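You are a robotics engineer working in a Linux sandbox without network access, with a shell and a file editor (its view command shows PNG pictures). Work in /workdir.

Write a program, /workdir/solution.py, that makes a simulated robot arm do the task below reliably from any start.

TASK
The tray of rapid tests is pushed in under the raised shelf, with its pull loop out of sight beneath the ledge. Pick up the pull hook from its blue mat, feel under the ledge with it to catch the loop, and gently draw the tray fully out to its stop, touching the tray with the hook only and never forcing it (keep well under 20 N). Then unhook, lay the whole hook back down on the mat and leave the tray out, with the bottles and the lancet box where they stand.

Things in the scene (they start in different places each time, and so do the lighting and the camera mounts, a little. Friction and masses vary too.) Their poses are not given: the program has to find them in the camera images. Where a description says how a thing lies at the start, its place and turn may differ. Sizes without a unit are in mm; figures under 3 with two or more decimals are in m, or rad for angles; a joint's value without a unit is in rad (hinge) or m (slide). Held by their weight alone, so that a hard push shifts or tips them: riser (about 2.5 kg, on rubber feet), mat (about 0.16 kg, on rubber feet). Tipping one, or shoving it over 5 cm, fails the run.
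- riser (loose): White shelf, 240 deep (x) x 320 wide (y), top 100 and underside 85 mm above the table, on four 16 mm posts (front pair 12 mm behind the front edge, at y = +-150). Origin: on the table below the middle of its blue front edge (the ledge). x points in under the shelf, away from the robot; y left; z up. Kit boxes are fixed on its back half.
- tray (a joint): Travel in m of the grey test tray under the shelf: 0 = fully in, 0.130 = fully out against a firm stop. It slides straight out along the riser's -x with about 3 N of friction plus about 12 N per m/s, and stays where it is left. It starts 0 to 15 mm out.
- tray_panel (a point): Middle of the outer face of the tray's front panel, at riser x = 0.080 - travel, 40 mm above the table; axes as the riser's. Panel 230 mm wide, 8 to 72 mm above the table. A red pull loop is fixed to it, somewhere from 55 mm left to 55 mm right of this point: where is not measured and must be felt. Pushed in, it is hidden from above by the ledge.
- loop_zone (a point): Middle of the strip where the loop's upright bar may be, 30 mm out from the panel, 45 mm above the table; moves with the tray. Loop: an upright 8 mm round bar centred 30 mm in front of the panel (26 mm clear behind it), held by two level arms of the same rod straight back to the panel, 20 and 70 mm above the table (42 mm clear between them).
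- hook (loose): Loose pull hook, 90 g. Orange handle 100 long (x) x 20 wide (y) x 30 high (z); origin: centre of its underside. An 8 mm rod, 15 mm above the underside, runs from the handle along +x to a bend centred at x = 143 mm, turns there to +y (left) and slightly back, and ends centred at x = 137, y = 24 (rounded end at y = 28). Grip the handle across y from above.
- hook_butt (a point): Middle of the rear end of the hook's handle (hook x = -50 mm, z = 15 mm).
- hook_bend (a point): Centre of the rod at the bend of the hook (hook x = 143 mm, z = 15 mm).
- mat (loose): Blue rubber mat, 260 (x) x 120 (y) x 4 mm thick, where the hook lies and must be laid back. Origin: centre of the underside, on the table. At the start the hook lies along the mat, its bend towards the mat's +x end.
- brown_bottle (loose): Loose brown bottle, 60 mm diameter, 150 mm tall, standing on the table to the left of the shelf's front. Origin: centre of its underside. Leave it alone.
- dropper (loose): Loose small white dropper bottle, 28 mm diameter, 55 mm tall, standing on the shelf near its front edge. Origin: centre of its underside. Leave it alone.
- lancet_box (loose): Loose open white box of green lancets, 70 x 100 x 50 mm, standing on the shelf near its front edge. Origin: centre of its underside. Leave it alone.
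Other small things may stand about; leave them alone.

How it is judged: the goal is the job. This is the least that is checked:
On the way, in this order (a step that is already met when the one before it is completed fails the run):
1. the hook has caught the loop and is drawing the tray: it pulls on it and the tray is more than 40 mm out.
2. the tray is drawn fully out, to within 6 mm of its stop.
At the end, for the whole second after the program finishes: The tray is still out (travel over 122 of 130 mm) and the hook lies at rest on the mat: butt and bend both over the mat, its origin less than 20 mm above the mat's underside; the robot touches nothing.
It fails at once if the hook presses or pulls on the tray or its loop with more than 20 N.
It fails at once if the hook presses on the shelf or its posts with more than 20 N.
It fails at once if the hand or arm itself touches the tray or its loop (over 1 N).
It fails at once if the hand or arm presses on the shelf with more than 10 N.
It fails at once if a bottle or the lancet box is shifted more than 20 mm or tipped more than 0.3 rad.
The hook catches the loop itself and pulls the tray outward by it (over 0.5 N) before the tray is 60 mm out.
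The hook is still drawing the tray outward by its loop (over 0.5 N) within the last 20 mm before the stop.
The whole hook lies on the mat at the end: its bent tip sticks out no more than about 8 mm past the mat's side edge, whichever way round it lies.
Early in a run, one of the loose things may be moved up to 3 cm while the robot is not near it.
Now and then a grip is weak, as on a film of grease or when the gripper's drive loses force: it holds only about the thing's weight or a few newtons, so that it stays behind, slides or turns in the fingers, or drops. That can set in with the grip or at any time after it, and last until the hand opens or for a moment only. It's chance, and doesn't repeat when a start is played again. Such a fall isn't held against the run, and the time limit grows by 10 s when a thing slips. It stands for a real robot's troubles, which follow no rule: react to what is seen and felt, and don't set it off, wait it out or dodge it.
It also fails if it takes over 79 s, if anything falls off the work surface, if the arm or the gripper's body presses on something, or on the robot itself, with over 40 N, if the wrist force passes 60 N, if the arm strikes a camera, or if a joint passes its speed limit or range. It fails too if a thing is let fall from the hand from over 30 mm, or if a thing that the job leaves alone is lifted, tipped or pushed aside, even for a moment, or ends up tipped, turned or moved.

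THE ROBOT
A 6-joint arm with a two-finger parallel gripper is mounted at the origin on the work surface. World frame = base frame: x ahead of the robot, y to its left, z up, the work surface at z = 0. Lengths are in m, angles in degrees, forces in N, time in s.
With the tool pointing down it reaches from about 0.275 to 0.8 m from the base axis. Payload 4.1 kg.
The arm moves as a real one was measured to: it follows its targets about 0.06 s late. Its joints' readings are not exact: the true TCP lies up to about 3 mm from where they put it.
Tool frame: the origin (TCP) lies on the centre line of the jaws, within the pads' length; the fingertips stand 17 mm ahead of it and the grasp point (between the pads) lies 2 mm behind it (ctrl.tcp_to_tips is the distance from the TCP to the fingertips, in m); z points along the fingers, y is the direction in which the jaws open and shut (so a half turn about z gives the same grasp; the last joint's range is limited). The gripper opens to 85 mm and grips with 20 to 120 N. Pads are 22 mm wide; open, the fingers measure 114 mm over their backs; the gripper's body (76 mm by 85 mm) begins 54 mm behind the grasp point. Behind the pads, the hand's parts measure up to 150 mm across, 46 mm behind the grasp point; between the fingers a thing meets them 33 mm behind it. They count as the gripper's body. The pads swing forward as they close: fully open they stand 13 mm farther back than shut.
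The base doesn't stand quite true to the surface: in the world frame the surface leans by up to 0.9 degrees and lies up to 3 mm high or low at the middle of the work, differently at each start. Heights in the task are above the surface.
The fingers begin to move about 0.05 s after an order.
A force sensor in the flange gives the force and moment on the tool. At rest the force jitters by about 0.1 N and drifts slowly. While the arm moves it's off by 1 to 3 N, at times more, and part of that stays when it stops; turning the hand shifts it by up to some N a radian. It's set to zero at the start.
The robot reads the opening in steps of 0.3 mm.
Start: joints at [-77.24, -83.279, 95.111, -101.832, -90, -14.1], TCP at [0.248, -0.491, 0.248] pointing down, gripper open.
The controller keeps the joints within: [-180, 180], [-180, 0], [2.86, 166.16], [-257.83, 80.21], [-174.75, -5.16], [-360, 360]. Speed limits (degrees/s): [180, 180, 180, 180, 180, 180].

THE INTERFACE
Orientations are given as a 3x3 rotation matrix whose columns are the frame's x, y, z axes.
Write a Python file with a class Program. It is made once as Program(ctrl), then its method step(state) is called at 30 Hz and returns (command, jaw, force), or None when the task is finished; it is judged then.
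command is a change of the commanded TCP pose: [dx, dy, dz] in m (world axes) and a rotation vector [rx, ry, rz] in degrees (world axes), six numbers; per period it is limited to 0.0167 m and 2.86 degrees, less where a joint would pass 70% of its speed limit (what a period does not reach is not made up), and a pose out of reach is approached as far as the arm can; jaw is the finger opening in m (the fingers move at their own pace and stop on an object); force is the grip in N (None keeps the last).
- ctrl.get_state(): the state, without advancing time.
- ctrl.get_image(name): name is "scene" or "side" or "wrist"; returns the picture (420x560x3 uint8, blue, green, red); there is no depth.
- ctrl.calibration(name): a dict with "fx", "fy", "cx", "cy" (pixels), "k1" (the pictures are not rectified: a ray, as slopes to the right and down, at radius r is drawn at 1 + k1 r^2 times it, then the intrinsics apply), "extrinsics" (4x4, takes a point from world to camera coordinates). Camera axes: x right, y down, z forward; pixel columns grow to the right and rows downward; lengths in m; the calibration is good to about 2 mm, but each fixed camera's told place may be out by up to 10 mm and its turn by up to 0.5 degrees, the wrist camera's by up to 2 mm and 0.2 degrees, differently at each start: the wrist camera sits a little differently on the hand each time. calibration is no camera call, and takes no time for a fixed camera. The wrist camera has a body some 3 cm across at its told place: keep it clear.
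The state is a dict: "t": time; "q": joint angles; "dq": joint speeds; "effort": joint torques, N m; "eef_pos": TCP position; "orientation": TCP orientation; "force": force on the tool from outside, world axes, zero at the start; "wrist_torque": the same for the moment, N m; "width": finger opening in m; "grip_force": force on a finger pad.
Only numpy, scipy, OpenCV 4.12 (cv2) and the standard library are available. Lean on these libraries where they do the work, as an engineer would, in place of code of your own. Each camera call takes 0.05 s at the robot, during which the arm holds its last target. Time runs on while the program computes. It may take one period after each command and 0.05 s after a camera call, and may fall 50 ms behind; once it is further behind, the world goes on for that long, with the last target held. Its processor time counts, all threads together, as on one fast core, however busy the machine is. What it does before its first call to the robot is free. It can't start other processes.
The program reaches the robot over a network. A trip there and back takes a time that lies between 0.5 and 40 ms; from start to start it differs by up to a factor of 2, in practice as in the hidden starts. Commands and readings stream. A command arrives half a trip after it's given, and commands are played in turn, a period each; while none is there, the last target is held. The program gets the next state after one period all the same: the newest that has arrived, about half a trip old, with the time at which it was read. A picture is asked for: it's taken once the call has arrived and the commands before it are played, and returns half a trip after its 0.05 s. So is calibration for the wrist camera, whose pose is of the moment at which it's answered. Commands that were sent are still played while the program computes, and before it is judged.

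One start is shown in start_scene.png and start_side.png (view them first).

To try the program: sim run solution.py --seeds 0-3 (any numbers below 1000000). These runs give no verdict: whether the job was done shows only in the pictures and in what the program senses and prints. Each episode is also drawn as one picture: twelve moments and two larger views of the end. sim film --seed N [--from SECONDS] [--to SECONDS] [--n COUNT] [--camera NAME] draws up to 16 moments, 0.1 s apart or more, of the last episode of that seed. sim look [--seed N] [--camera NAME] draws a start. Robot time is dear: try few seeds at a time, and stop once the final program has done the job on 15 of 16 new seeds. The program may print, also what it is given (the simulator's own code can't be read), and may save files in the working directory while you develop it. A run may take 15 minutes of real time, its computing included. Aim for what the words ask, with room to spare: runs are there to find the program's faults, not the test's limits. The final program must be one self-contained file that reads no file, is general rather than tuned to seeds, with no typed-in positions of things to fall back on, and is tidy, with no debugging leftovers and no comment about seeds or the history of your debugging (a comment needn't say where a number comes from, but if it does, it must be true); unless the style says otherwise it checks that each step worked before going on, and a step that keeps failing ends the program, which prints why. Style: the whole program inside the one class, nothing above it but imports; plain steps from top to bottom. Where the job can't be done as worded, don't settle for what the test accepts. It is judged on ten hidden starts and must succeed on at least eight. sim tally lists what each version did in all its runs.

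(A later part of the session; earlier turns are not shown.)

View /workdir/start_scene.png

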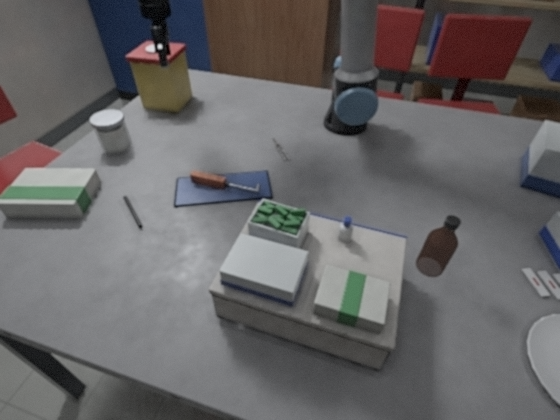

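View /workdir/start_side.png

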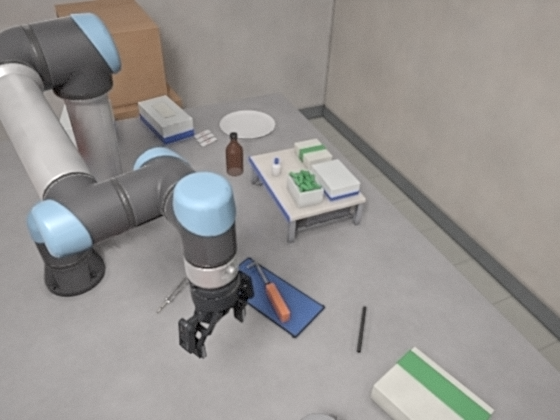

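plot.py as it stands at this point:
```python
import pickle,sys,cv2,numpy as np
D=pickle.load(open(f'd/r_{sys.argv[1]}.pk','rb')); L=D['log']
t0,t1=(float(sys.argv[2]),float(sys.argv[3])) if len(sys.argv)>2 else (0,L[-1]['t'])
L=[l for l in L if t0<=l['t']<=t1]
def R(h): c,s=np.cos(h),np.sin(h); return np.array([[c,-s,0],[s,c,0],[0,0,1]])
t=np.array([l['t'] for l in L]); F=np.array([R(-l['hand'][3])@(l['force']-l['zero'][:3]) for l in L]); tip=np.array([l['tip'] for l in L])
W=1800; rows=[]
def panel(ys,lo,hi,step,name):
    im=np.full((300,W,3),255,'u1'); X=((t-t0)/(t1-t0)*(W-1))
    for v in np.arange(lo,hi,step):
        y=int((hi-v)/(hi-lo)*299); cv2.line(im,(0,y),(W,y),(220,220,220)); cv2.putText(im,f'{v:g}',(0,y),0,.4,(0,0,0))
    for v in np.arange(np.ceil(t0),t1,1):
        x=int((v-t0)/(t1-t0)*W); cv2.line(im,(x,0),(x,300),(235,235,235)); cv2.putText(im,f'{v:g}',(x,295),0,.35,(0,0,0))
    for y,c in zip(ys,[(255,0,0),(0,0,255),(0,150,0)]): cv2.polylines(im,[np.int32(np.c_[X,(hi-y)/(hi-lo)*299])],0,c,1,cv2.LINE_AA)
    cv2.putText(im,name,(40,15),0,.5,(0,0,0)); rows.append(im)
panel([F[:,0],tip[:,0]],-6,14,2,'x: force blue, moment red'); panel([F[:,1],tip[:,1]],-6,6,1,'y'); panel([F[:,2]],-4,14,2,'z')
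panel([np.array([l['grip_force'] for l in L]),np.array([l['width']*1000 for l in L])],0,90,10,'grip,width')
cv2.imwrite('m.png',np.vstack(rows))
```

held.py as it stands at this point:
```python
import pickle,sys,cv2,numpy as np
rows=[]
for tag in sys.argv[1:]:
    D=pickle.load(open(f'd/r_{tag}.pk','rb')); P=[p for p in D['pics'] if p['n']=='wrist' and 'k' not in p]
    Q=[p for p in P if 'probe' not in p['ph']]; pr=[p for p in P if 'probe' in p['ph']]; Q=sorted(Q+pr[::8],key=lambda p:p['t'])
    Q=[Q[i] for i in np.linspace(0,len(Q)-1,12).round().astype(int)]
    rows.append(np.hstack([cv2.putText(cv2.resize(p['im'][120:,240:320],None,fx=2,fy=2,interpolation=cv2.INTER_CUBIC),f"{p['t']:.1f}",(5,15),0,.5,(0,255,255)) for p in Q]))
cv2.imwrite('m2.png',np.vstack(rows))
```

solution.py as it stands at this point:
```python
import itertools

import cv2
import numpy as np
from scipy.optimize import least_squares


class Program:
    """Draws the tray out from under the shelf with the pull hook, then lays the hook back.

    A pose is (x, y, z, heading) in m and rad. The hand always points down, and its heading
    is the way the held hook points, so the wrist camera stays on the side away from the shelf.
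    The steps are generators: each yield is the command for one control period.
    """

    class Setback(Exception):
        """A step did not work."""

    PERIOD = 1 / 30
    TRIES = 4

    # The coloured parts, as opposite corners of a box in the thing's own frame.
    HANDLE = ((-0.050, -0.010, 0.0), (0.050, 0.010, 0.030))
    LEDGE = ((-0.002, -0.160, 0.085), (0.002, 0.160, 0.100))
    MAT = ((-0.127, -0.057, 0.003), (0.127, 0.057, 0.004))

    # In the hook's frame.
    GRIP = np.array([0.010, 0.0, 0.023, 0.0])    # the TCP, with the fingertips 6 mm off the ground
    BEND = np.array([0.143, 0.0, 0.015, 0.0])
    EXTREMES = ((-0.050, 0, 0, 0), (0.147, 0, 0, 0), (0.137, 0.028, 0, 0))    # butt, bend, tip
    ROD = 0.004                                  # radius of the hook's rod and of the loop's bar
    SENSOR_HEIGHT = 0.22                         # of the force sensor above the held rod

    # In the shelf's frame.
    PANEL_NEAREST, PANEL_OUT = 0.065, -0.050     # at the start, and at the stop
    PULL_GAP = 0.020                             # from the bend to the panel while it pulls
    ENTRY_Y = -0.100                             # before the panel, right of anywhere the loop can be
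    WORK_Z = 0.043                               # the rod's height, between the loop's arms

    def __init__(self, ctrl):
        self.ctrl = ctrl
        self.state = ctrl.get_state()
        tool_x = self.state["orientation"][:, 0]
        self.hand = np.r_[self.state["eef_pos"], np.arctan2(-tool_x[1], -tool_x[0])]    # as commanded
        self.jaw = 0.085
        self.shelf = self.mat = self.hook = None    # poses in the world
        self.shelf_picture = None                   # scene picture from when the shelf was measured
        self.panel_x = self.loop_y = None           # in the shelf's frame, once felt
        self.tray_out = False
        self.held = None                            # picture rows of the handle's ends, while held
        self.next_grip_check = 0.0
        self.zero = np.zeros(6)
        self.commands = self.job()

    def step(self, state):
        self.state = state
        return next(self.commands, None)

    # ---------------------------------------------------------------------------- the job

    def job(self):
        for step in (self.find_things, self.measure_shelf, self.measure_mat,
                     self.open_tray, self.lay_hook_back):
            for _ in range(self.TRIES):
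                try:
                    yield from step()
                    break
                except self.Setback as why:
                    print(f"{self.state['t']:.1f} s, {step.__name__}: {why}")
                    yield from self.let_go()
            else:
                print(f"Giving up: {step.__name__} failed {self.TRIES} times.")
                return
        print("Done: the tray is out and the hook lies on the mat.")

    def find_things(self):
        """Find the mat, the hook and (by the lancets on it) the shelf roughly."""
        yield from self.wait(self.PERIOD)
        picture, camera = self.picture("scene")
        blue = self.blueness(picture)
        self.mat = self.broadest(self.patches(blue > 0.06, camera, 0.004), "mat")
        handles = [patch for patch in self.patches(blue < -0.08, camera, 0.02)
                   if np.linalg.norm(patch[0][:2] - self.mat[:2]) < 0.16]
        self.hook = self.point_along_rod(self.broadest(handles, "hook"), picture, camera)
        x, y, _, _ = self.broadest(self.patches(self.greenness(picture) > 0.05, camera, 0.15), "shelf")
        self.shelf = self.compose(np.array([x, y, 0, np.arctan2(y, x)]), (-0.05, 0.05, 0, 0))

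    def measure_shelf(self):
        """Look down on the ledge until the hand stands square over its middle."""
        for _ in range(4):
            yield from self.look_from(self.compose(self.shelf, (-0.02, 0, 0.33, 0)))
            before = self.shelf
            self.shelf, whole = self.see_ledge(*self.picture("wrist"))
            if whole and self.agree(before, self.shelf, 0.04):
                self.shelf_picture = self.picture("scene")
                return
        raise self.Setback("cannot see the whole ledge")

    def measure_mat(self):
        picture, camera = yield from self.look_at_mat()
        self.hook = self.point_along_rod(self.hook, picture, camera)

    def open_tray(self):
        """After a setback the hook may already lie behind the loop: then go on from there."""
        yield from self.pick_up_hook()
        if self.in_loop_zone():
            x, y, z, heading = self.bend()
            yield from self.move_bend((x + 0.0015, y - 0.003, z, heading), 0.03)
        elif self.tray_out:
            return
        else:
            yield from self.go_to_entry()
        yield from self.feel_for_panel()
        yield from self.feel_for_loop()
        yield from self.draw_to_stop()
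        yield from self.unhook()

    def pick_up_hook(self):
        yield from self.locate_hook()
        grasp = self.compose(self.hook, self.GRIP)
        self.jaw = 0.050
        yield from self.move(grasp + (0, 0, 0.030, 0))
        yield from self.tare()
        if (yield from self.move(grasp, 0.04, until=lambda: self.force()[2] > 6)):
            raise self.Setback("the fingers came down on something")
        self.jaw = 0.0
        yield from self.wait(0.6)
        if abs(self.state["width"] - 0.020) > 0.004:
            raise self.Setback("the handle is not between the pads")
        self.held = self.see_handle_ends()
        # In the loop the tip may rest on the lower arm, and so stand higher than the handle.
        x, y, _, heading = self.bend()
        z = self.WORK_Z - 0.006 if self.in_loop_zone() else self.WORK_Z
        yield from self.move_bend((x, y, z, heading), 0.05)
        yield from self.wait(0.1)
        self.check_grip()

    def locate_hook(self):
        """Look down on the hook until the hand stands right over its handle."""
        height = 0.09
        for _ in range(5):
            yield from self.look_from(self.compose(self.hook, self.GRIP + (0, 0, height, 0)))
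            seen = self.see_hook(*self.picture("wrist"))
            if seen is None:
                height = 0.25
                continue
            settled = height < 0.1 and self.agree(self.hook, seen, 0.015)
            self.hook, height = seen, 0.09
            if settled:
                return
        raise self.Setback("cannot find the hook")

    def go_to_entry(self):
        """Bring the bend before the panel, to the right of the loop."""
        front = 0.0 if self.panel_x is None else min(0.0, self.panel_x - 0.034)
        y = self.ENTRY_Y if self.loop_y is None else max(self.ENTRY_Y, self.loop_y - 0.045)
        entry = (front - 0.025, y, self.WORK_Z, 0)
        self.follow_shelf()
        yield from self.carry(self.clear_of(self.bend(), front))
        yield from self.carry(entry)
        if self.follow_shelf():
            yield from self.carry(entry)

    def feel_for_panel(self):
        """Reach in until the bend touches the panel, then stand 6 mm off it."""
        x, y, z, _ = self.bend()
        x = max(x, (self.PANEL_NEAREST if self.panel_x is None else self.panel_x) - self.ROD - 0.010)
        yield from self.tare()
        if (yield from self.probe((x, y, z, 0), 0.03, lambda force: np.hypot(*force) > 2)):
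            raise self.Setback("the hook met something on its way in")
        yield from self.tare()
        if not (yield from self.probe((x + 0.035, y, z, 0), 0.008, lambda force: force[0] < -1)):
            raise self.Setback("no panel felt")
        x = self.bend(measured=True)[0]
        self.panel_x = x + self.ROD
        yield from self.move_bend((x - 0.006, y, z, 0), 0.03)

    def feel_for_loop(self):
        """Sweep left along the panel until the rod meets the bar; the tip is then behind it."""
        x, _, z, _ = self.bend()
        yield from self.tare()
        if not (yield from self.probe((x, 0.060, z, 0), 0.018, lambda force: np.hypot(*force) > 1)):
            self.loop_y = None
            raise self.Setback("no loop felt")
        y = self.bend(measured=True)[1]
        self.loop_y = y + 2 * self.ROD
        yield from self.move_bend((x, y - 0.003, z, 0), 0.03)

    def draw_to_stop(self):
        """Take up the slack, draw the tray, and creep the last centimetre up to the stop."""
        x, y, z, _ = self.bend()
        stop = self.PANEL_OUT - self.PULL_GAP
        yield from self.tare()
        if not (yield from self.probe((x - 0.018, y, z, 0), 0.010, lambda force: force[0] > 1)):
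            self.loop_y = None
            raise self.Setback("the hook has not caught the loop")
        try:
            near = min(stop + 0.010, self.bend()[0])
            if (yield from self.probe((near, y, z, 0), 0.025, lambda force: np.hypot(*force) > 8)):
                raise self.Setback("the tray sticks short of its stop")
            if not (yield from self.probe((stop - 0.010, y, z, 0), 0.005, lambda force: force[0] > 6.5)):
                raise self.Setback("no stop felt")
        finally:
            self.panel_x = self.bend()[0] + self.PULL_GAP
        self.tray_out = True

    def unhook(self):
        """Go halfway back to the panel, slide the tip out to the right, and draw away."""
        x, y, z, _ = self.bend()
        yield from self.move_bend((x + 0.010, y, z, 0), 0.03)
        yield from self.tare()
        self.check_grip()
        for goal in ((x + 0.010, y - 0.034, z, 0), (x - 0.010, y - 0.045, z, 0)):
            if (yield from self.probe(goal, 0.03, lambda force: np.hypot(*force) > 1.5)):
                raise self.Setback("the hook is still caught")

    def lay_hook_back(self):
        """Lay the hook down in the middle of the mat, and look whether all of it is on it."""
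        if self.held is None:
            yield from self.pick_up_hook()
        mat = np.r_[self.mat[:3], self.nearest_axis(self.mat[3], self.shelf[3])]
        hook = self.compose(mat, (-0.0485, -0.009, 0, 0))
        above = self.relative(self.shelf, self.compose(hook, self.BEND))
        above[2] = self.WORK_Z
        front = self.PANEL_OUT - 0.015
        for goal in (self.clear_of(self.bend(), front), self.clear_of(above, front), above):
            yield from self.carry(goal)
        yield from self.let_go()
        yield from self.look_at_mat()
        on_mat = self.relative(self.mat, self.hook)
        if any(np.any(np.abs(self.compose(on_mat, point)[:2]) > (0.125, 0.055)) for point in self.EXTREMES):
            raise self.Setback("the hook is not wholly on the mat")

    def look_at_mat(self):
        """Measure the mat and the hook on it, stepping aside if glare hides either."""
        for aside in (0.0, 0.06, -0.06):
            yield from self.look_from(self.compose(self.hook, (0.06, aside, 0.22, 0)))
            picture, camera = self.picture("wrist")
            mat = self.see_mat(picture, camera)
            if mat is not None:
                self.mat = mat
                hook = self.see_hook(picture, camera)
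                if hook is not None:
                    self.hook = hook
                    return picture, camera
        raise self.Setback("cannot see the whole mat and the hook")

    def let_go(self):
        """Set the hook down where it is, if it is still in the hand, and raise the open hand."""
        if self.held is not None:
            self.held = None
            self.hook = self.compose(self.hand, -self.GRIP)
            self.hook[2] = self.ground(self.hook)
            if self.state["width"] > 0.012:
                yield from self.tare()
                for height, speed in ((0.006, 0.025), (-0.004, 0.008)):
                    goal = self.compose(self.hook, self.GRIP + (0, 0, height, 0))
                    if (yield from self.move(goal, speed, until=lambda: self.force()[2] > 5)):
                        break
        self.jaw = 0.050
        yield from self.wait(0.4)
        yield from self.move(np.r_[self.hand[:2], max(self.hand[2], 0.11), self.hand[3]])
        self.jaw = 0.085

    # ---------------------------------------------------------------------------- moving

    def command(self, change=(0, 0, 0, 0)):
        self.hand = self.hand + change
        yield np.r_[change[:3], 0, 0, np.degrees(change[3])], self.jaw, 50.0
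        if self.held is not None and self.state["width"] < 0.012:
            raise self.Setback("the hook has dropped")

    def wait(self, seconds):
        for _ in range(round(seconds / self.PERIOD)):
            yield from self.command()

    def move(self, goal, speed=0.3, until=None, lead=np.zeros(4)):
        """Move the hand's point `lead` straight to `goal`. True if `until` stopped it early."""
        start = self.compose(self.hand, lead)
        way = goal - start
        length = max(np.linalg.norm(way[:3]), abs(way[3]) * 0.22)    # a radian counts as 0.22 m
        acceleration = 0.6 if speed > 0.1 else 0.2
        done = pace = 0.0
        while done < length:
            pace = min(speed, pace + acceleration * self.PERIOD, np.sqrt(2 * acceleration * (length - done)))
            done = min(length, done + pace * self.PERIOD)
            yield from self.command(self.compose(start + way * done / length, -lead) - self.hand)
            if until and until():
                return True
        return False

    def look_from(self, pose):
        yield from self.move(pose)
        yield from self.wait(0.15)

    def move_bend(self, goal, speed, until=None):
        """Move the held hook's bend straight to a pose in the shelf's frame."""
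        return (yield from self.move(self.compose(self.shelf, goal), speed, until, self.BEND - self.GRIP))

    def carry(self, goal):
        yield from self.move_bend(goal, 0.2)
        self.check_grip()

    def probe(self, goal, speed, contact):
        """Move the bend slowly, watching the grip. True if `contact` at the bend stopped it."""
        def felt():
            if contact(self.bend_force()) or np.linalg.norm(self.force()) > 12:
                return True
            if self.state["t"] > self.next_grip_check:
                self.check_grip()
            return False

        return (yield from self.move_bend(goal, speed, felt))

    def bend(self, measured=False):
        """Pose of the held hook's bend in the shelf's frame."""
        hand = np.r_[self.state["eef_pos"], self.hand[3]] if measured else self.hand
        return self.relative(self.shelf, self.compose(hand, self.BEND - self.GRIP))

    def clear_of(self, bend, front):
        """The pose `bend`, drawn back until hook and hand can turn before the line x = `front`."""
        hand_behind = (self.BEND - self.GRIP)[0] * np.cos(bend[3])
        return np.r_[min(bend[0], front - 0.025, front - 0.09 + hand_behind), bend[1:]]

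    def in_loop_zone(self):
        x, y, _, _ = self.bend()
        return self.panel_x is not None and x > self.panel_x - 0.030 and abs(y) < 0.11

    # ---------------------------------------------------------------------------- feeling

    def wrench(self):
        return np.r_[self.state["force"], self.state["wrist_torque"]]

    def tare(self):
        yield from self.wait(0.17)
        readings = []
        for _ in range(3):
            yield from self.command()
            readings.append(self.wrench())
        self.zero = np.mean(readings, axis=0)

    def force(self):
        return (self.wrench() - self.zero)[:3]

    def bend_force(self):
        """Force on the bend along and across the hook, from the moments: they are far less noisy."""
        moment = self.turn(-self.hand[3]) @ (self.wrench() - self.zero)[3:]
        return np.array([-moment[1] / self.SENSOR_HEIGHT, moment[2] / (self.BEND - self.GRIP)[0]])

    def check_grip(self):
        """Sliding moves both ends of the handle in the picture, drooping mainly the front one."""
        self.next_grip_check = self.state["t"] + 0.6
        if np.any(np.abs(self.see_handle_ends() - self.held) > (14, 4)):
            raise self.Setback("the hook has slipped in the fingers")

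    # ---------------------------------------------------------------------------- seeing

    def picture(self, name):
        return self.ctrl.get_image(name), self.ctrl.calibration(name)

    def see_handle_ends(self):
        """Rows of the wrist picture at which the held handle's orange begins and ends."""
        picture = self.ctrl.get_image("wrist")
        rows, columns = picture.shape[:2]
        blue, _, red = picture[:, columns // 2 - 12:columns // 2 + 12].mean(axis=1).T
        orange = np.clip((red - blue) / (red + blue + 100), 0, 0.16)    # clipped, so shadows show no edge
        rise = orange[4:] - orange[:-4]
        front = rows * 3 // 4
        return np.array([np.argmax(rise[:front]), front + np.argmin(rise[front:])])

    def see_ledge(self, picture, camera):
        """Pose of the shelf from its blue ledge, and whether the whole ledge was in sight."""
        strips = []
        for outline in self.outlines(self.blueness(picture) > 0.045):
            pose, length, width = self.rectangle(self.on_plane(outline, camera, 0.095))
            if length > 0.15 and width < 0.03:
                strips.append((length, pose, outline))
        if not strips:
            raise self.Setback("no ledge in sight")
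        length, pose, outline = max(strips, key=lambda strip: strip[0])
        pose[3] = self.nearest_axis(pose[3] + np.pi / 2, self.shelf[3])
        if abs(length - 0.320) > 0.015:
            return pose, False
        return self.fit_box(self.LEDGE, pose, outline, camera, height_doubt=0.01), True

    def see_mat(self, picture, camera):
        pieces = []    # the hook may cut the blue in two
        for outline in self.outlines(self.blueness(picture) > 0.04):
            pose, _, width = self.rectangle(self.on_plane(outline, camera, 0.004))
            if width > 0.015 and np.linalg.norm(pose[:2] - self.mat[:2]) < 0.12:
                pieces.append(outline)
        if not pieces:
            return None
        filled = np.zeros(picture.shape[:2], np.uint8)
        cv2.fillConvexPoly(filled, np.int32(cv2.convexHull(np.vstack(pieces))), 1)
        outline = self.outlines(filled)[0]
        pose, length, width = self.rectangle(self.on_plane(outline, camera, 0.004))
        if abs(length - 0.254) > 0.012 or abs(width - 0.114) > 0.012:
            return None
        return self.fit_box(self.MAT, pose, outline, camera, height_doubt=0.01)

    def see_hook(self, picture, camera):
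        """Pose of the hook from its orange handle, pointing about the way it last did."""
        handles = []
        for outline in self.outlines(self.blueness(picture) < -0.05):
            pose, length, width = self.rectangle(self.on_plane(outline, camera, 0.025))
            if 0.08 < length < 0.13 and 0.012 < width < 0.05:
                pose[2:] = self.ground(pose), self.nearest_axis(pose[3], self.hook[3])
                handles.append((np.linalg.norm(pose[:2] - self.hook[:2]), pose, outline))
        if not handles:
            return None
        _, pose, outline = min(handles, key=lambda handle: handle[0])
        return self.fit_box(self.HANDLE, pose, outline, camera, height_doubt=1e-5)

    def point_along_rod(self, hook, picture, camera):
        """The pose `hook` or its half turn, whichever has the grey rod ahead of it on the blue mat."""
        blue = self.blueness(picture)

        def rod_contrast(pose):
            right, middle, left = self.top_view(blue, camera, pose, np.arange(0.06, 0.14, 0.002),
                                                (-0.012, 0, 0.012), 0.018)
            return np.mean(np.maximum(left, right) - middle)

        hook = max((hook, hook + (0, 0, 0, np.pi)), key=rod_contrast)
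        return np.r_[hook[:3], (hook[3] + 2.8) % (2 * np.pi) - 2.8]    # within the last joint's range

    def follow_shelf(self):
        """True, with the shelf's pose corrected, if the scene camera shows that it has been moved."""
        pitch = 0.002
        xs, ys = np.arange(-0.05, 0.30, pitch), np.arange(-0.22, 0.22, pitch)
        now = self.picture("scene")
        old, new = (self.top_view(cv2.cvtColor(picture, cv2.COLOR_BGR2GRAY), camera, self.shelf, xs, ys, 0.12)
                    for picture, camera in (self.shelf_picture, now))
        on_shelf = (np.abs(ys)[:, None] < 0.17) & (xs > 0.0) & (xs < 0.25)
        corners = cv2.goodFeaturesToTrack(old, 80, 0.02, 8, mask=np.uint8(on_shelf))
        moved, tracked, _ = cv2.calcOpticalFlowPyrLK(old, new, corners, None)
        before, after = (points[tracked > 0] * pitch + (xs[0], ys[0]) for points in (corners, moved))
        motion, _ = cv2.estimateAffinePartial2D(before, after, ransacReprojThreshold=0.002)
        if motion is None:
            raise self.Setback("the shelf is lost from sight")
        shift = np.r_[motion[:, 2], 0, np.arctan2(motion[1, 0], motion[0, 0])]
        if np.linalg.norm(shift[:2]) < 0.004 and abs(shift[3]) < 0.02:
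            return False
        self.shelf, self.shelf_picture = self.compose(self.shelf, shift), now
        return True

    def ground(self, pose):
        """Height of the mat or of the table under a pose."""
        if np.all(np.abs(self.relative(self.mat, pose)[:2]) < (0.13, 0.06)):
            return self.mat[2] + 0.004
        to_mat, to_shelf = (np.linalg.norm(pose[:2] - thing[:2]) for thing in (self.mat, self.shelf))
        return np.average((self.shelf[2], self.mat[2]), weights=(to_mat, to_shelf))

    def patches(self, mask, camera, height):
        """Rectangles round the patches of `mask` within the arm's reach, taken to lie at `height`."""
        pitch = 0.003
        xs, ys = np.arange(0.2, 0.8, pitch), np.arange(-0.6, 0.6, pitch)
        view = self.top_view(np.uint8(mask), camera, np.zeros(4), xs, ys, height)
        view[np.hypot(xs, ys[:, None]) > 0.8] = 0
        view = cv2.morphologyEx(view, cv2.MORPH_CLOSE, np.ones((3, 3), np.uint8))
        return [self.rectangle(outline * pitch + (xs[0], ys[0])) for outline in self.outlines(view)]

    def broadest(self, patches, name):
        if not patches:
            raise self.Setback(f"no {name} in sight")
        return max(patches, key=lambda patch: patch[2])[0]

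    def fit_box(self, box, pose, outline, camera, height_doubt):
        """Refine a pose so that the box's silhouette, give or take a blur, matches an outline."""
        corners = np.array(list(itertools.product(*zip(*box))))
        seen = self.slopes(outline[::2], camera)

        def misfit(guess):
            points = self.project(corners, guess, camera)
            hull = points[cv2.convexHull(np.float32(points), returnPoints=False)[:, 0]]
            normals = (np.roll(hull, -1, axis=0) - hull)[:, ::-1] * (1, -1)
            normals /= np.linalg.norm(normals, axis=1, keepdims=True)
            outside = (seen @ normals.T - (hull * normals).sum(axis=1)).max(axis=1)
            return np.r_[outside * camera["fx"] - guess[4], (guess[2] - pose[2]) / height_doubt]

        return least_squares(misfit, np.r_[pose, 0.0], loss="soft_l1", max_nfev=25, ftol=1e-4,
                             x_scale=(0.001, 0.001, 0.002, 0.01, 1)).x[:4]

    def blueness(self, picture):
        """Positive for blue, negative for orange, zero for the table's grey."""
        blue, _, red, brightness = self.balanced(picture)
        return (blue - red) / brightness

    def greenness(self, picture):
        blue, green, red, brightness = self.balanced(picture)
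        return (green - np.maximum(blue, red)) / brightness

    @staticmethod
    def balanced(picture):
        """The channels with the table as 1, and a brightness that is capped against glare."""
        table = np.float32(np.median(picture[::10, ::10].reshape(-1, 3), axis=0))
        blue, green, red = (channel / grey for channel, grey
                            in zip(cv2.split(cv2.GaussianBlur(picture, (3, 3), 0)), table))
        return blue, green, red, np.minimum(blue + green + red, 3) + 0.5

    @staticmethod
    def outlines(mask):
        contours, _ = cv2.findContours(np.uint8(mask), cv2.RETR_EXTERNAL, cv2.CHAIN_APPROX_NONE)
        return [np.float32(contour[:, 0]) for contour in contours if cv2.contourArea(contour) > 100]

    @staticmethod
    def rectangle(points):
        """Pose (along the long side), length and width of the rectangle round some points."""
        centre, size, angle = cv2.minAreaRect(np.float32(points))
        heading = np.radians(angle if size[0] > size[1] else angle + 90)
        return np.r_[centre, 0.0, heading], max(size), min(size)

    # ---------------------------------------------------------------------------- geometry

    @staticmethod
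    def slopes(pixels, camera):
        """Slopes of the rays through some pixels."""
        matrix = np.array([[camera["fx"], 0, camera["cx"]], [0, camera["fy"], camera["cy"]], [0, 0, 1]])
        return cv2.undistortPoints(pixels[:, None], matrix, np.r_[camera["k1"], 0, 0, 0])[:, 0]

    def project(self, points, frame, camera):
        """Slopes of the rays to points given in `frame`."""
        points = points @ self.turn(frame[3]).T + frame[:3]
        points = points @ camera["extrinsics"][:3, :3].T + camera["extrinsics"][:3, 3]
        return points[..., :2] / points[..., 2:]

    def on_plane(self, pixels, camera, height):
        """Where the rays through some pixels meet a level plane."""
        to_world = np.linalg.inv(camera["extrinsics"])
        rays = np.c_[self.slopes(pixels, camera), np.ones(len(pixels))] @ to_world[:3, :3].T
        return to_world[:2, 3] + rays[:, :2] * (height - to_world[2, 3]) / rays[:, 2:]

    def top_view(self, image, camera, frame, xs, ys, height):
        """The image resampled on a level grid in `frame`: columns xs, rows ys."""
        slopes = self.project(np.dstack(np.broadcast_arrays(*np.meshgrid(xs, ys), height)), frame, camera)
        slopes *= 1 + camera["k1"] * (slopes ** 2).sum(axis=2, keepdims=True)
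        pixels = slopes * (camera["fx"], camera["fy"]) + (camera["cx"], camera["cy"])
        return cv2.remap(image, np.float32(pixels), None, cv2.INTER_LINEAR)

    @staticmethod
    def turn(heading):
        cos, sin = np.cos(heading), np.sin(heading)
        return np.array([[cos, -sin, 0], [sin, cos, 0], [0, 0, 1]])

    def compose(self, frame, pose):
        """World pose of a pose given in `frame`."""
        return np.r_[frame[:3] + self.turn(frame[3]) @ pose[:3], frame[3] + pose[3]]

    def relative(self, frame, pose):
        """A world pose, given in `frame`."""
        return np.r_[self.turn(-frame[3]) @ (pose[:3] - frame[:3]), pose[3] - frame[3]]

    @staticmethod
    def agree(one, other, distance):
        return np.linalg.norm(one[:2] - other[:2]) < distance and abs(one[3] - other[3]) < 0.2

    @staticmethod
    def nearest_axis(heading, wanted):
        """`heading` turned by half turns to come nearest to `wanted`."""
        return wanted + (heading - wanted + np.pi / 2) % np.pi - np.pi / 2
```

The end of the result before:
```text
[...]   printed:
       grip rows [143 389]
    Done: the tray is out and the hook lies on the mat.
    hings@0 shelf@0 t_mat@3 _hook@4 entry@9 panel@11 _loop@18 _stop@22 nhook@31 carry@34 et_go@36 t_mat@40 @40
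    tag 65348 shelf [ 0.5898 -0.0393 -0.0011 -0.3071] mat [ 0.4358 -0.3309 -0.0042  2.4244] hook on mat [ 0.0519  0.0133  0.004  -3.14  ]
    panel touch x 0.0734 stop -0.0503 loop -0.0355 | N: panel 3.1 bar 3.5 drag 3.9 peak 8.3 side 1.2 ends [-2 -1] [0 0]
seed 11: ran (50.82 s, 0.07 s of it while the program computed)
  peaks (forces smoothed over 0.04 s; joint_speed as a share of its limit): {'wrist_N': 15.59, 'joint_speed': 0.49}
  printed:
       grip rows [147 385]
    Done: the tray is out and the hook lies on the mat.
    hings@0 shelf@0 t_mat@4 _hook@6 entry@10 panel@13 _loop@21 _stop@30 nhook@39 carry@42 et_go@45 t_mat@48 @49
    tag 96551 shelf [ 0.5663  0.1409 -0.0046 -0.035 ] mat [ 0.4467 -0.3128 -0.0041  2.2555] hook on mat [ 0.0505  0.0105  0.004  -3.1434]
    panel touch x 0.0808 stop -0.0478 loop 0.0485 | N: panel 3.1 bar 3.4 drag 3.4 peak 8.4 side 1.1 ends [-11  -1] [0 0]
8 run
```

```bash
cd /workdir; sim film --seed 5 --from 5 --to 8.5 --n 12 --camera wrist; python3 plot.py 39759 22 45; python3 held.py 39759; ls -t pics | head -3; cp pics/$(ls -t pics | head -1) m3.png
```

View /workdir/m3.png

View /workdir/m.png

View /workdir/m2.png

```text
picture: /workdir/pics/part_0_5.png
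part_0_5.png
film_20_11.png
film_20_10.png
```

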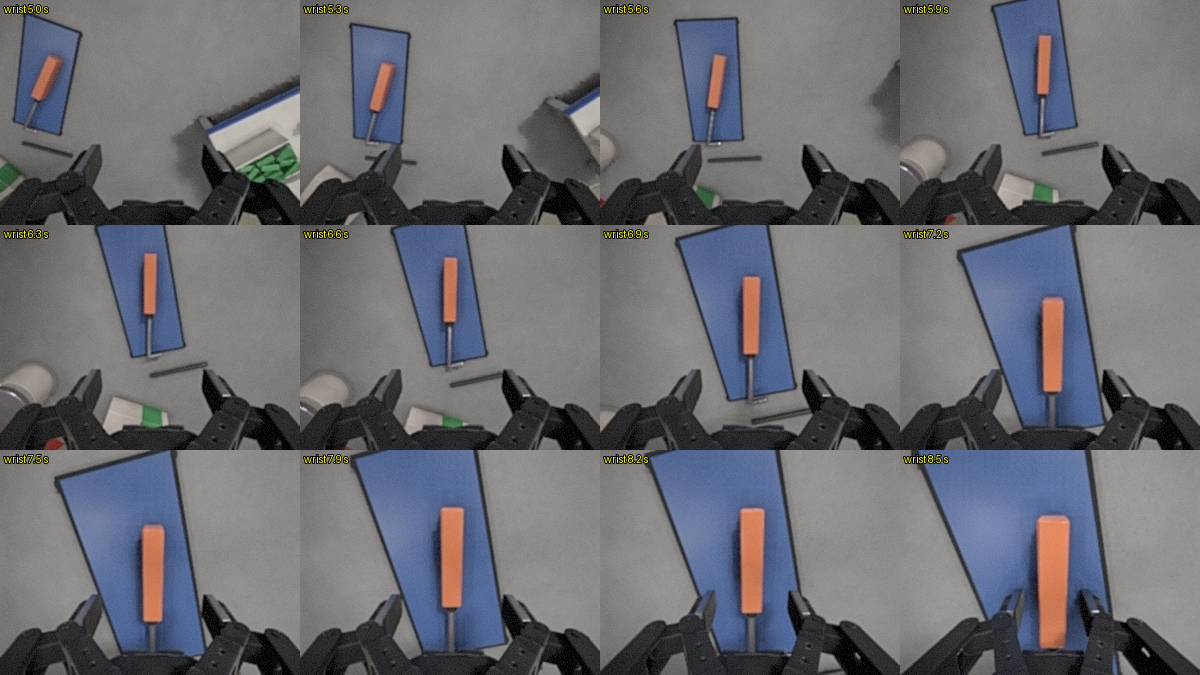

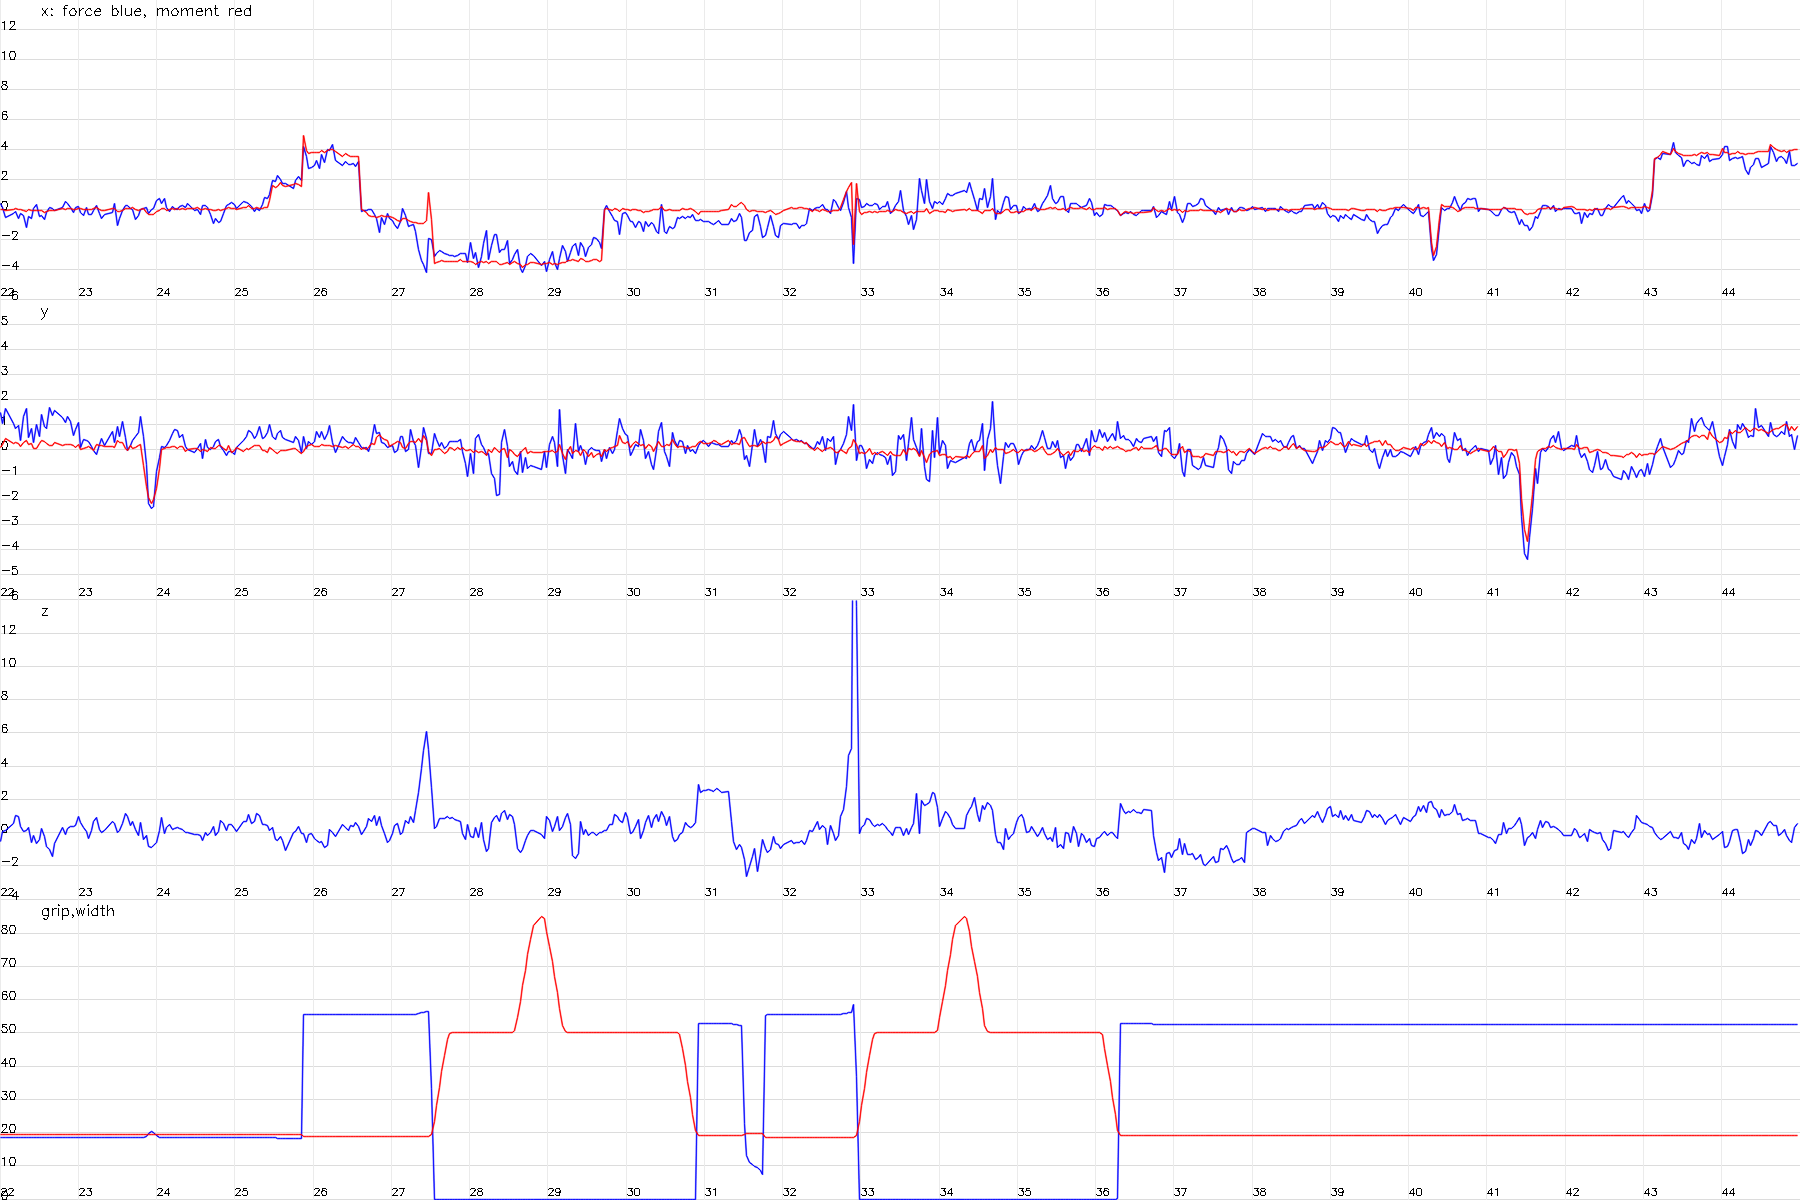

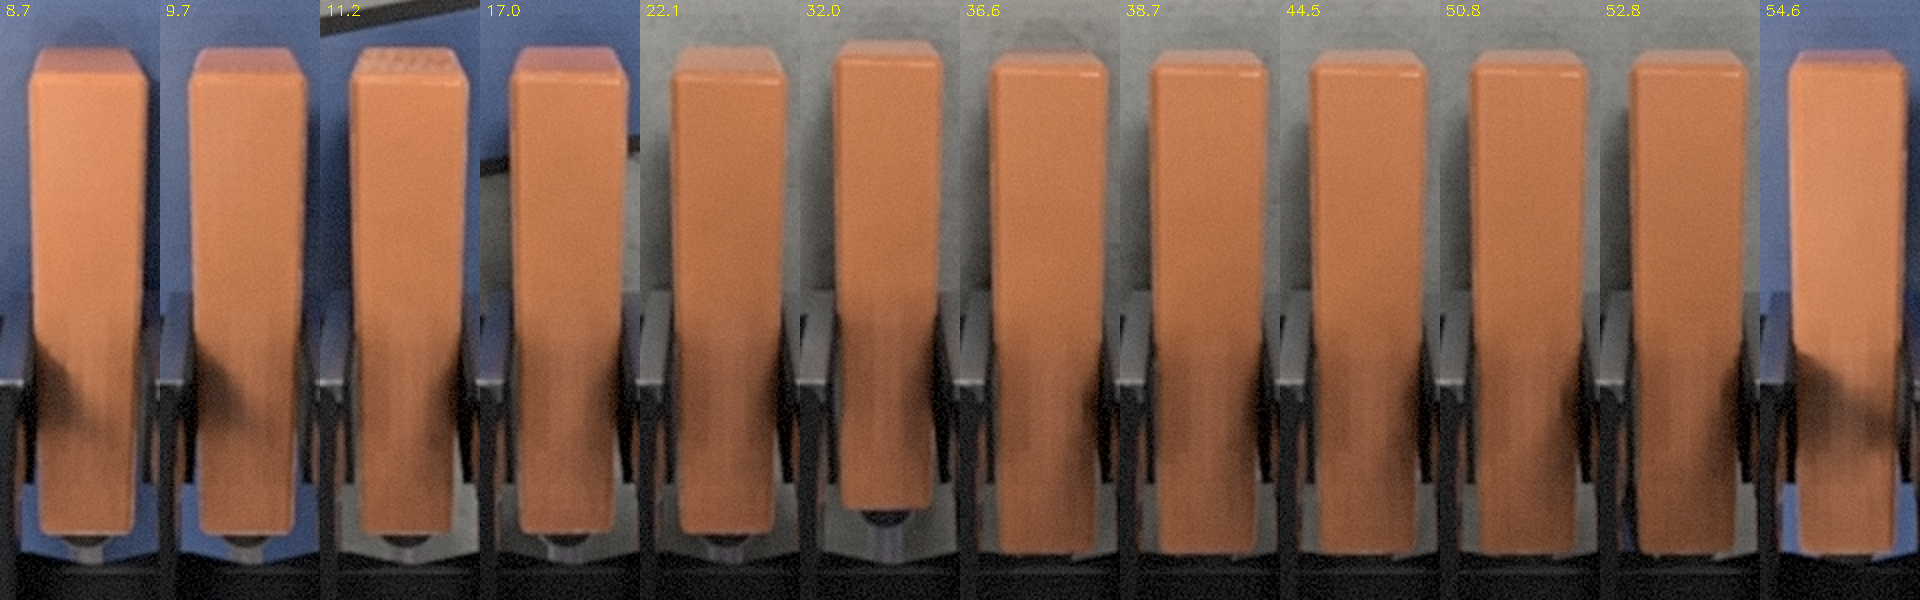

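```bash
cd /workdir; python3 - <<'E'
s=open('solution.py').read()
def rep(a,b):
    global s
    assert s.count(a)==1,(s.count(a),a); s=s.replace(a,b)
a=s.index("    def look_at_mat"); b=s.index("    def let_go")
s=s[:a]+'''    def look_at_mat(self):
        """Measure the mat and the hook on it, from higher up if either is not wholly in sight."""
        mat = np.r_[self.mat[:3], self.nearest_axis(self.mat[3], self.hook[3])]
        for height in (0.25, 0.31, 0.37):
            yield from self.look_from(self.compose(mat, (-0.03, 0, height, 0)))
            picture, camera = self.picture("wrist")
            seen = self.see_mat(picture, camera)
            if seen is not None:
                self.mat = seen
                seen = self.see_hook(picture, camera)
            if seen is not None:
                self.hook = seen
                return picture, camera
        raise self.Setback("cannot see the whole mat and the hook")

'''+s[b:]
rep('''        if (yield from self.move(grasp, 0.04, until=lambda: self.force()[2] > 6)):
            raise self.Setback("the fingers came down on something")
''','''        if (yield from self.lower(grasp, 0.006)):
            raise self.Setback("the fingers came down on something")
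''')
rep('''                for height, speed in ((0.006, 0.025), (-0.004, 0.008)):
                    goal = self.compose(self.hook, self.GRIP + (0, 0, height, 0))
                    if (yield from self.move(goal, speed, until=lambda: self.force()[2] > 5)):
                        break
''','''                yield from self.lower(self.compose(self.hook, self.GRIP - (0, 0, 0.004, 0)), 0.012)
''')
rep("grasp + (0, 0, 0.030, 0)","grasp + (0, 0, 0.025, 0)")
rep('''    def move_bend(self''','''    def lower(self, goal, creep):
        """Lower the hand to `goal`, creeping the last `creep` m. True if it touched down before."""
        for height, speed in ((creep, 0.025), (0.0, 0.008)):
            if (yield from self.move(goal + (0, 0, height, 0), speed, lambda: self.force()[2] > 5)):
                return True
        return False

    def move_bend(self''')
rep('''        yield from self.move_bend(goal, 0.2)
        self.check_grip()
''','''        """Move the hook through the open, looking at the grip whenever something feels odd."""
        def bumped():
            jolt = np.hypot(*self.bend_force())
            self.zero += 0.2 * (self.wrench() - self.zero)    # turning the hand shifts the zero
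            if jolt > 1 or self.grip_is_weak():
                self.check_grip(every=0.2)
            return jolt > 5

        self.zero = self.wrench()
        if (yield from self.move_bend(goal, 0.2, bumped)):
            raise self.Setback("the hook bumped into something")
        self.check_grip()
''')
rep('''            if self.state["t"] > self.next_grip_check:
                self.check_grip()
''','''            self.check_grip(every=0.2 if self.grip_is_weak() else 0.6)
''')
rep('''    def check_grip(self):
        """Sliding moves both ends of the handle in the picture, drooping mainly the front one."""
        self.next_grip_check = self.state["t"] + 0.6
''','''    def grip_is_weak(self):
        return self.state["grip_force"] < 0.7 * self.GRIP_FORCE

    def check_grip(self, every=0.0):
        """Sliding moves both ends of the handle in the picture, drooping mainly the front one."""
        if self.state["t"] - self.last_grip_check < every:
            return
        self.last_grip_check = self.state["t"]
''')
rep("self.next_grip_check = 0.0","self.last_grip_check = 0.0")
rep("self.jaw, 50.0","self.jaw, self.GRIP_FORCE")
rep("    TRIES = 4\n","    TRIES = 4\n    GRIP_FORCE = 50.0\n")
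rep('''        if abs(length - 0.320) > 0.015:
            return pose, False
        return self.fit_box(self.LEDGE, pose, outline, camera, height_doubt=0.01), True
''','''        fitted = self.fit_box(self.LEDGE, pose, outline, camera, height_doubt=0.01)
        return (pose, False) if fitted is None else (fitted, True)
''')
rep('''        pose, length, width = self.rectangle(self.on_plane(outline, camera, 0.004))
        if abs(length - 0.254) > 0.012 or abs(width - 0.114) > 0.012:
            return None
''','''        pose = self.rectangle(self.on_plane(outline, camera, 0.004))[0]
''')
rep('''        """Refine a pose so that the box's silhouette, give or take a blur, matches an outline."""
''','''        """Refine a pose so that the box's silhouette, give or take a blur, matches an outline.

        None if the picture's border cuts the outline, or if no likely pose matches it.
        """
        if outline.min() < 3 or np.any(outline.max(axis=0) > np.array(self.PICTURE_SIZE) - 4):
            return None
''')
rep('''        return least_squares(misfit, np.r_[pose, 0.0], loss="soft_l1", max_nfev=25, ftol=1e-4,
                             x_scale=(0.001, 0.001, 0.002, 0.01, 1)).x[:4]
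''','''        fit = least_squares(misfit, np.r_[pose, 0.0], loss="soft_l1", max_nfev=25, ftol=1e-4,
                            x_scale=(0.001, 0.001, 0.002, 0.01, 1))
        likely = abs(fit.x[2] - pose[2]) < 0.012 and np.median(np.abs(fit.fun)) < 1.5
        return fit.x[:4] if likely else None
''')
rep("    GRIP_FORCE = 50.0\n","    GRIP_FORCE = 50.0\n    PICTURE_SIZE = (560, 420)\n")
rep('''        picture = self.ctrl.get_image("wrist")
        rows, columns = picture.shape[:2]
''','''        picture = self.ctrl.get_image("wrist")
        columns, rows = self.PICTURE_SIZE
''')
open('solution.py','w').write(s)
E
cat > off4.py <<'E'
import pickle,glob,numpy as np,solution
from solution import Program
np.set_printoptions(precision=4,suppress=True,linewidth=200)
ls=solution.least_squares; res=[]
def ls2(*a,**k):
    r=ls(*a,**k); res.append(f"z{r.x[2]*1e3:.1f} b{r.x[4]:.1f} m{np.median(abs(r.fun)):.2f}"); return r
solution.least_squares=ls2
P=Program.__new__(Program)
for f in sorted(glob.glob('d/r_*')):
    D=pickle.load(open(f,'rb')); P.shelf,P.mat=D['shelf'],D['mat']; res.clear(); j=[]; zero=None
    for l in D['log']:
        if l['ph'].endswith('carry'):
            w=np.r_[l['force'],l['wrist_torque']]
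            if zero is None: zero=w
            P.state=l;P.zero=zero;P.hand=l['hand']; j.append(np.hypot(*P.bend_force())); zero=zero+.2*(w-zero)
        else: zero=None
    for p in D['pics']:
        if p['n']=='wrist' and 'k' in p:
            P.hook=p['hand']
            if 'shelf' in p['ph']: res.append('L'); P.see_ledge(p['im'],p['k'])
            elif 'locate' in p['ph']: res.append('H'); P.see_hook(p['im'],p['k'])
            else: res.append('M'); P.see_mat(p['im'],p['k'])
    print(f[4:9],'jolt',np.percentile(j,[50,95,100]).round(2),' '.join(res))
E
python3 off4.py
```

```text
18647 jolt [0.11 0.35 0.8 ] L z3.7 b0.4 m0.28 L z0.5 b0.7 m0.15 M z-2.4 b0.7 m0.19 H z2.1 b0.7 m0.26 M z-1.9 b0.5 m0.33
23492 jolt [0.1  0.48 0.84] L z-1.1 b-0.2 m0.26 L z-1.7 b-0.1 m0.15 M z2.9 b0.0 m0.25 H z2.3 b1.2 m0.28 M z-1.7 b1.1 m0.28
29016 jolt [0.09 0.37 0.76] L z-0.3 b0.0 m0.27 L z-0.4 b-0.3 m0.28 M z-4.3 b0.7 m0.28 H z-1.7 b0.6 m0.27 H z-2.9 b1.8 m0.30 M z-5.7 b0.9 m0.19
39759 jolt [0.19 0.45 0.89] L z3.3 b0.0 m0.25 L z2.3 b-0.1 m0.19 M z2.9 b0.2 m0.25 H z4.3 b1.1 m0.35 H z1.6 b2.9 m0.35 H z1.6 b2.9 m0.31 M z0.3 b0.7 m0.27
54329 jolt [0.1  0.32 0.84] L z-1.1 b0.1 m0.28 L z-2.8 b0.3 m0.10 M H z2.2 b0.9 m0.24 M z-1.8 b0.7 m0.17
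65348 jolt [0.16 0.52 0.7 ] L z-1.1 b0.9 m0.27 M H z-0.2 b0.5 m0.26 M z-4.2 b1.4 m0.28
74537 jolt [0.08 0.3  0.47] L z1.5 b0.6 m0.25 L z0.3 b0.8 m0.05 M z-1.3 b-0.1 m0.25 H z-1.2 b0.7 m0.21 H z-4.0 b3.5 m0.86 H z-4.0 b3.6 m0.70 H z-1.9 b1.8 m0.35 M z-5.2 b0.7 m0.28
76872 jolt [0.1  0.46 0.8 ] L z-1.5 b0.0 m0.25 M z-0.2 b0.6 m0.27 H z1.2 b0.8 m0.29 M z-2.8 b0.9 m0.19
96551 jolt [0.08 0.4  0.73] L z-4.8 b0.8 m0.26 L z-4.6 b0.9 m0.12 M H z-0.1 b0.7 m0.24 M z-4.1 b0.8 m0.18
```

```bash
cd /workdir; python3 - <<'E'
s=open('solution.py').read()
s=s.replace("        mat = np.r_[self.mat[:3], self.nearest_axis(self.mat[3], self.hook[3])]\n        for height","        mat = np.r_[self.mat[:3], self.hook[3]]\n        for height")
open('solution.py','w').write(s)
E
cat solution.py devtail.py > dev.py; cat >> dev.py <<'E'
INJECT={'23492':[('go_to_entry',1.8,.03,.3)],'39759':[('draw_to_stop',4,.03,.3)],'18647':[('carry',1.2,.03,.3)],'54329':[('feel_for_loop',4.6,.03,.3)],'76872':[('unhook',0.9,.03,.3)]}
E
sim run dev.py --seeds 4-9 | grep -v drawn
```

```text
seed 4: ran (29.74 s)
  peaks (forces smoothed over 0.04 s; joint_speed as a share of its limit): {'wrist_N': 27.47, 'joint_speed': 0.57}
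  printed:
       grip rows [149 383]
       inject 12.3 go_to_entry 0.03
       ends moved [-30 -42] open_tray/go_to_entry/carry
    12.6 s, open_tray: the hook has slipped in the fingers
    18.1 s, open_tray: the handle is not between the pads
    22.7 s, open_tray: the handle is not between the pads
    27.3 s, open_tray: the handle is not between the pads
    Giving up: open_tray failed 4 times.
    hings@0 shelf@0 t_mat@3 _hook@6 entry@11 tare@13 lower@13 et_go@13 _hook@14 et_go@18 _hook@19 et_go@23 _hook@24 et_go@27 @28
    tag 23492 shelf [ 0.6199  0.0286 -0.0017 -0.0326] mat [ 0.5269 -0.3002  0.0033  2.2192] hook on mat [ 0.1186  0.0363  0.004  -1.3475]
    max() iterable argument is empty
seed 5: ran (48.47 s, 0.09 s of it while the program computed)
  peaks (forces smoothed over 0.04 s; joint_speed as a share of its limit): {'wrist_N': 13.84, 'joint_speed': 0.47}
  printed:
       grip rows [143 386]
    Done: the tray is out and the hook lies on the mat.
    hings@0 shelf@0 t_mat@4 _hook@6 entry@11 panel@14 _loop@22 _stop@27 nhook@36 carry@40 et_go@42 t_mat@46 @47
    tag 4035 shelf [0.6241 0.106  0.0005 0.1403] mat [ 0.4383 -0.3506 -0.0101  2.443 ] hook on mat [ 0.0491  0.0105  0.004  -3.1421]
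    panel touch x 0.0816 stop -0.0493 loop -0.0104 | N: panel 3.2 bar 3.7 drag 3.4 peak 7.8 side 0.9 ends [-1  0] [0 1]
seed 6: ran (46.43 s, 0.12 s of it while the program computed)
  peaks (forces smoothed over 0.04 s; joint_speed as a share of its limit): {'wrist_N': 23.79, 'joint_speed': 0.49}
  printed:
       grip rows [142 388]
       inject 29.0 draw_to_stop 0.03
       ends moved [  4 -31] open_tray/draw_to_stop/probe
    29.3 s, open_tray: the hook has slipped in the fingers
    34.8 s, open_tray: the handle is not between the pads
    39.3 s, open_tray: the handle is not between the pads
    43.8 s, open_tray: the handle is not between the pads
    Giving up: open_tray failed 4 times.
    hings@0 shelf@0 t_mat@4 _hook@5 entry@10 panel@12 _loop@18 _stop@25 tare@29 lower@30 et_go@30 _hook@31 et_go@35 _hook@36 et_go@39 _hook@40 et_go@44 @45
    tag 39759 shelf [ 0.6637 -0.0032  0.0023  0.2649] mat [ 0.5646 -0.2231  0.0013  2.0071] hook on mat [ 0.1518 -0.0325  0.0005 -1.6709]
    panel touch x 0.0667 stop 0.0032 loop 0.0176 | N: panel 3.5 bar 3.8 drag 3.6 peak 4.4 side 1.2 ends [ -2 -31] [4 0]
seed 7: ran (58.62 s, 0.07 s of it while the program computed)
  peaks (forces smoothed over 0.04 s; joint_speed as a share of its limit): {'wrist_N': 43.29, 'joint_speed': 0.54}
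  printed:
       grip rows [148 390]
       inject 40.7 carry 0.03
       ends moved [-32 -55] lay_hook_back/carry
    41.0 s, lay_hook_back: the hook has slipped in the fingers
    46.3 s, lay_hook_back: the handle is not between the pads
       grip rows [143 393]
    Done: the tray is out and the hook lies on the mat.
    hings@0 shelf@0 t_mat@3 _hook@5 entry@10 panel@12 _loop@19 _stop@28 nhook@36 carry@40 tare@41 lower@41 et_go@41 _hook@42 et_go@46 _hook@47 carry@52 et_go@52 t_mat@56 @57
    tag 18647 shelf [ 0.6297 -0.0159  0.0005  0.0418] mat [ 0.4799 -0.1879 -0.003   2.1814] hook on mat [ 0.0474  0.0115  0.004  -3.1406]
    panel touch x 0.0784 stop -0.0483 loop 0.0437 | N: panel 3.4 bar 3.2 drag 3.4 peak 7.6 side 1.0 ends [-32 -55] [10  1]
seed 8: ran (42.29 s, 0.06 s of it while the program computed)
  peaks (forces smoothed over 0.04 s; joint_speed as a share of its limit): {'wrist_N': 12.28, 'joint_speed': 0.52}
  printed:
       grip rows [148 386]
       inject 25.9 feel_for_loop 0.03
       ends moved [-15 -33] open_tray/feel_for_loop/probe
    26.1 s, open_tray: the hook has slipped in the fingers
    30.8 s, open_tray: the handle is not between the pads
    35.3 s, open_tray: the handle is not between the pads
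    39.7 s, open_tray: the handle is not between the pads
    Giving up: open_tray failed 4 times.
    hings@0 shelf@0 t_mat@4 _hook@7 entry@12 panel@15 _loop@21 tare@26 lower@26 et_go@26 _hook@27 et_go@31 _hook@32 et_go@35 _hook@36 et_go@40 @41
    tag 54329 shelf [ 0.634   0.0526 -0.0028  0.0099] mat [ 0.4943 -0.2371  0.0004  2.1838] hook on mat [ 0.1683 -0.1893 -0.0023 -2.1877]
    must be real number, not NoneType
seed 9: ran (54.85 s, 0.08 s of it while the program computed)
  peaks (forces smoothed over 0.04 s; joint_speed as a share of its limit): {'wrist_N': 34.61, 'joint_speed': 0.47}
  printed:
       grip rows [142 389]
       inject 37.0 unhook 0.03
       ends moved [ -6 -57] open_tray/unhook/probe
    37.3 s, open_tray: the hook has slipped in the fingers
    43.4 s, open_tray: the handle is not between the pads
    47.8 s, open_tray: the handle is not between the pads
    52.2 s, open_tray: the handle is not between the pads
    Giving up: open_tray failed 4 times.
    hings@0 shelf@0 t_mat@3 _hook@5 entry@10 panel@12 _loop@19 _stop@28 nhook@36 tare@37 lower@38 et_go@38 _hook@39 et_go@43 _hook@44 et_go@48 _hook@49 et_go@52 @53
    tag 76872 shelf [ 0.5816  0.1378 -0.0015 -0.0119] mat [ 0.4984 -0.2392 -0.001   2.1624] hook on mat [ 0.3649 -0.1081 -0.0003 -2.1764]
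    panel touch x 0.0707 stop -0.0492 loop 0.0473 | N: panel 3.2 bar 3.5 drag 3.9 peak 8.0 side 1.1 ends [ -6 -57] [1 1]
6 run
```

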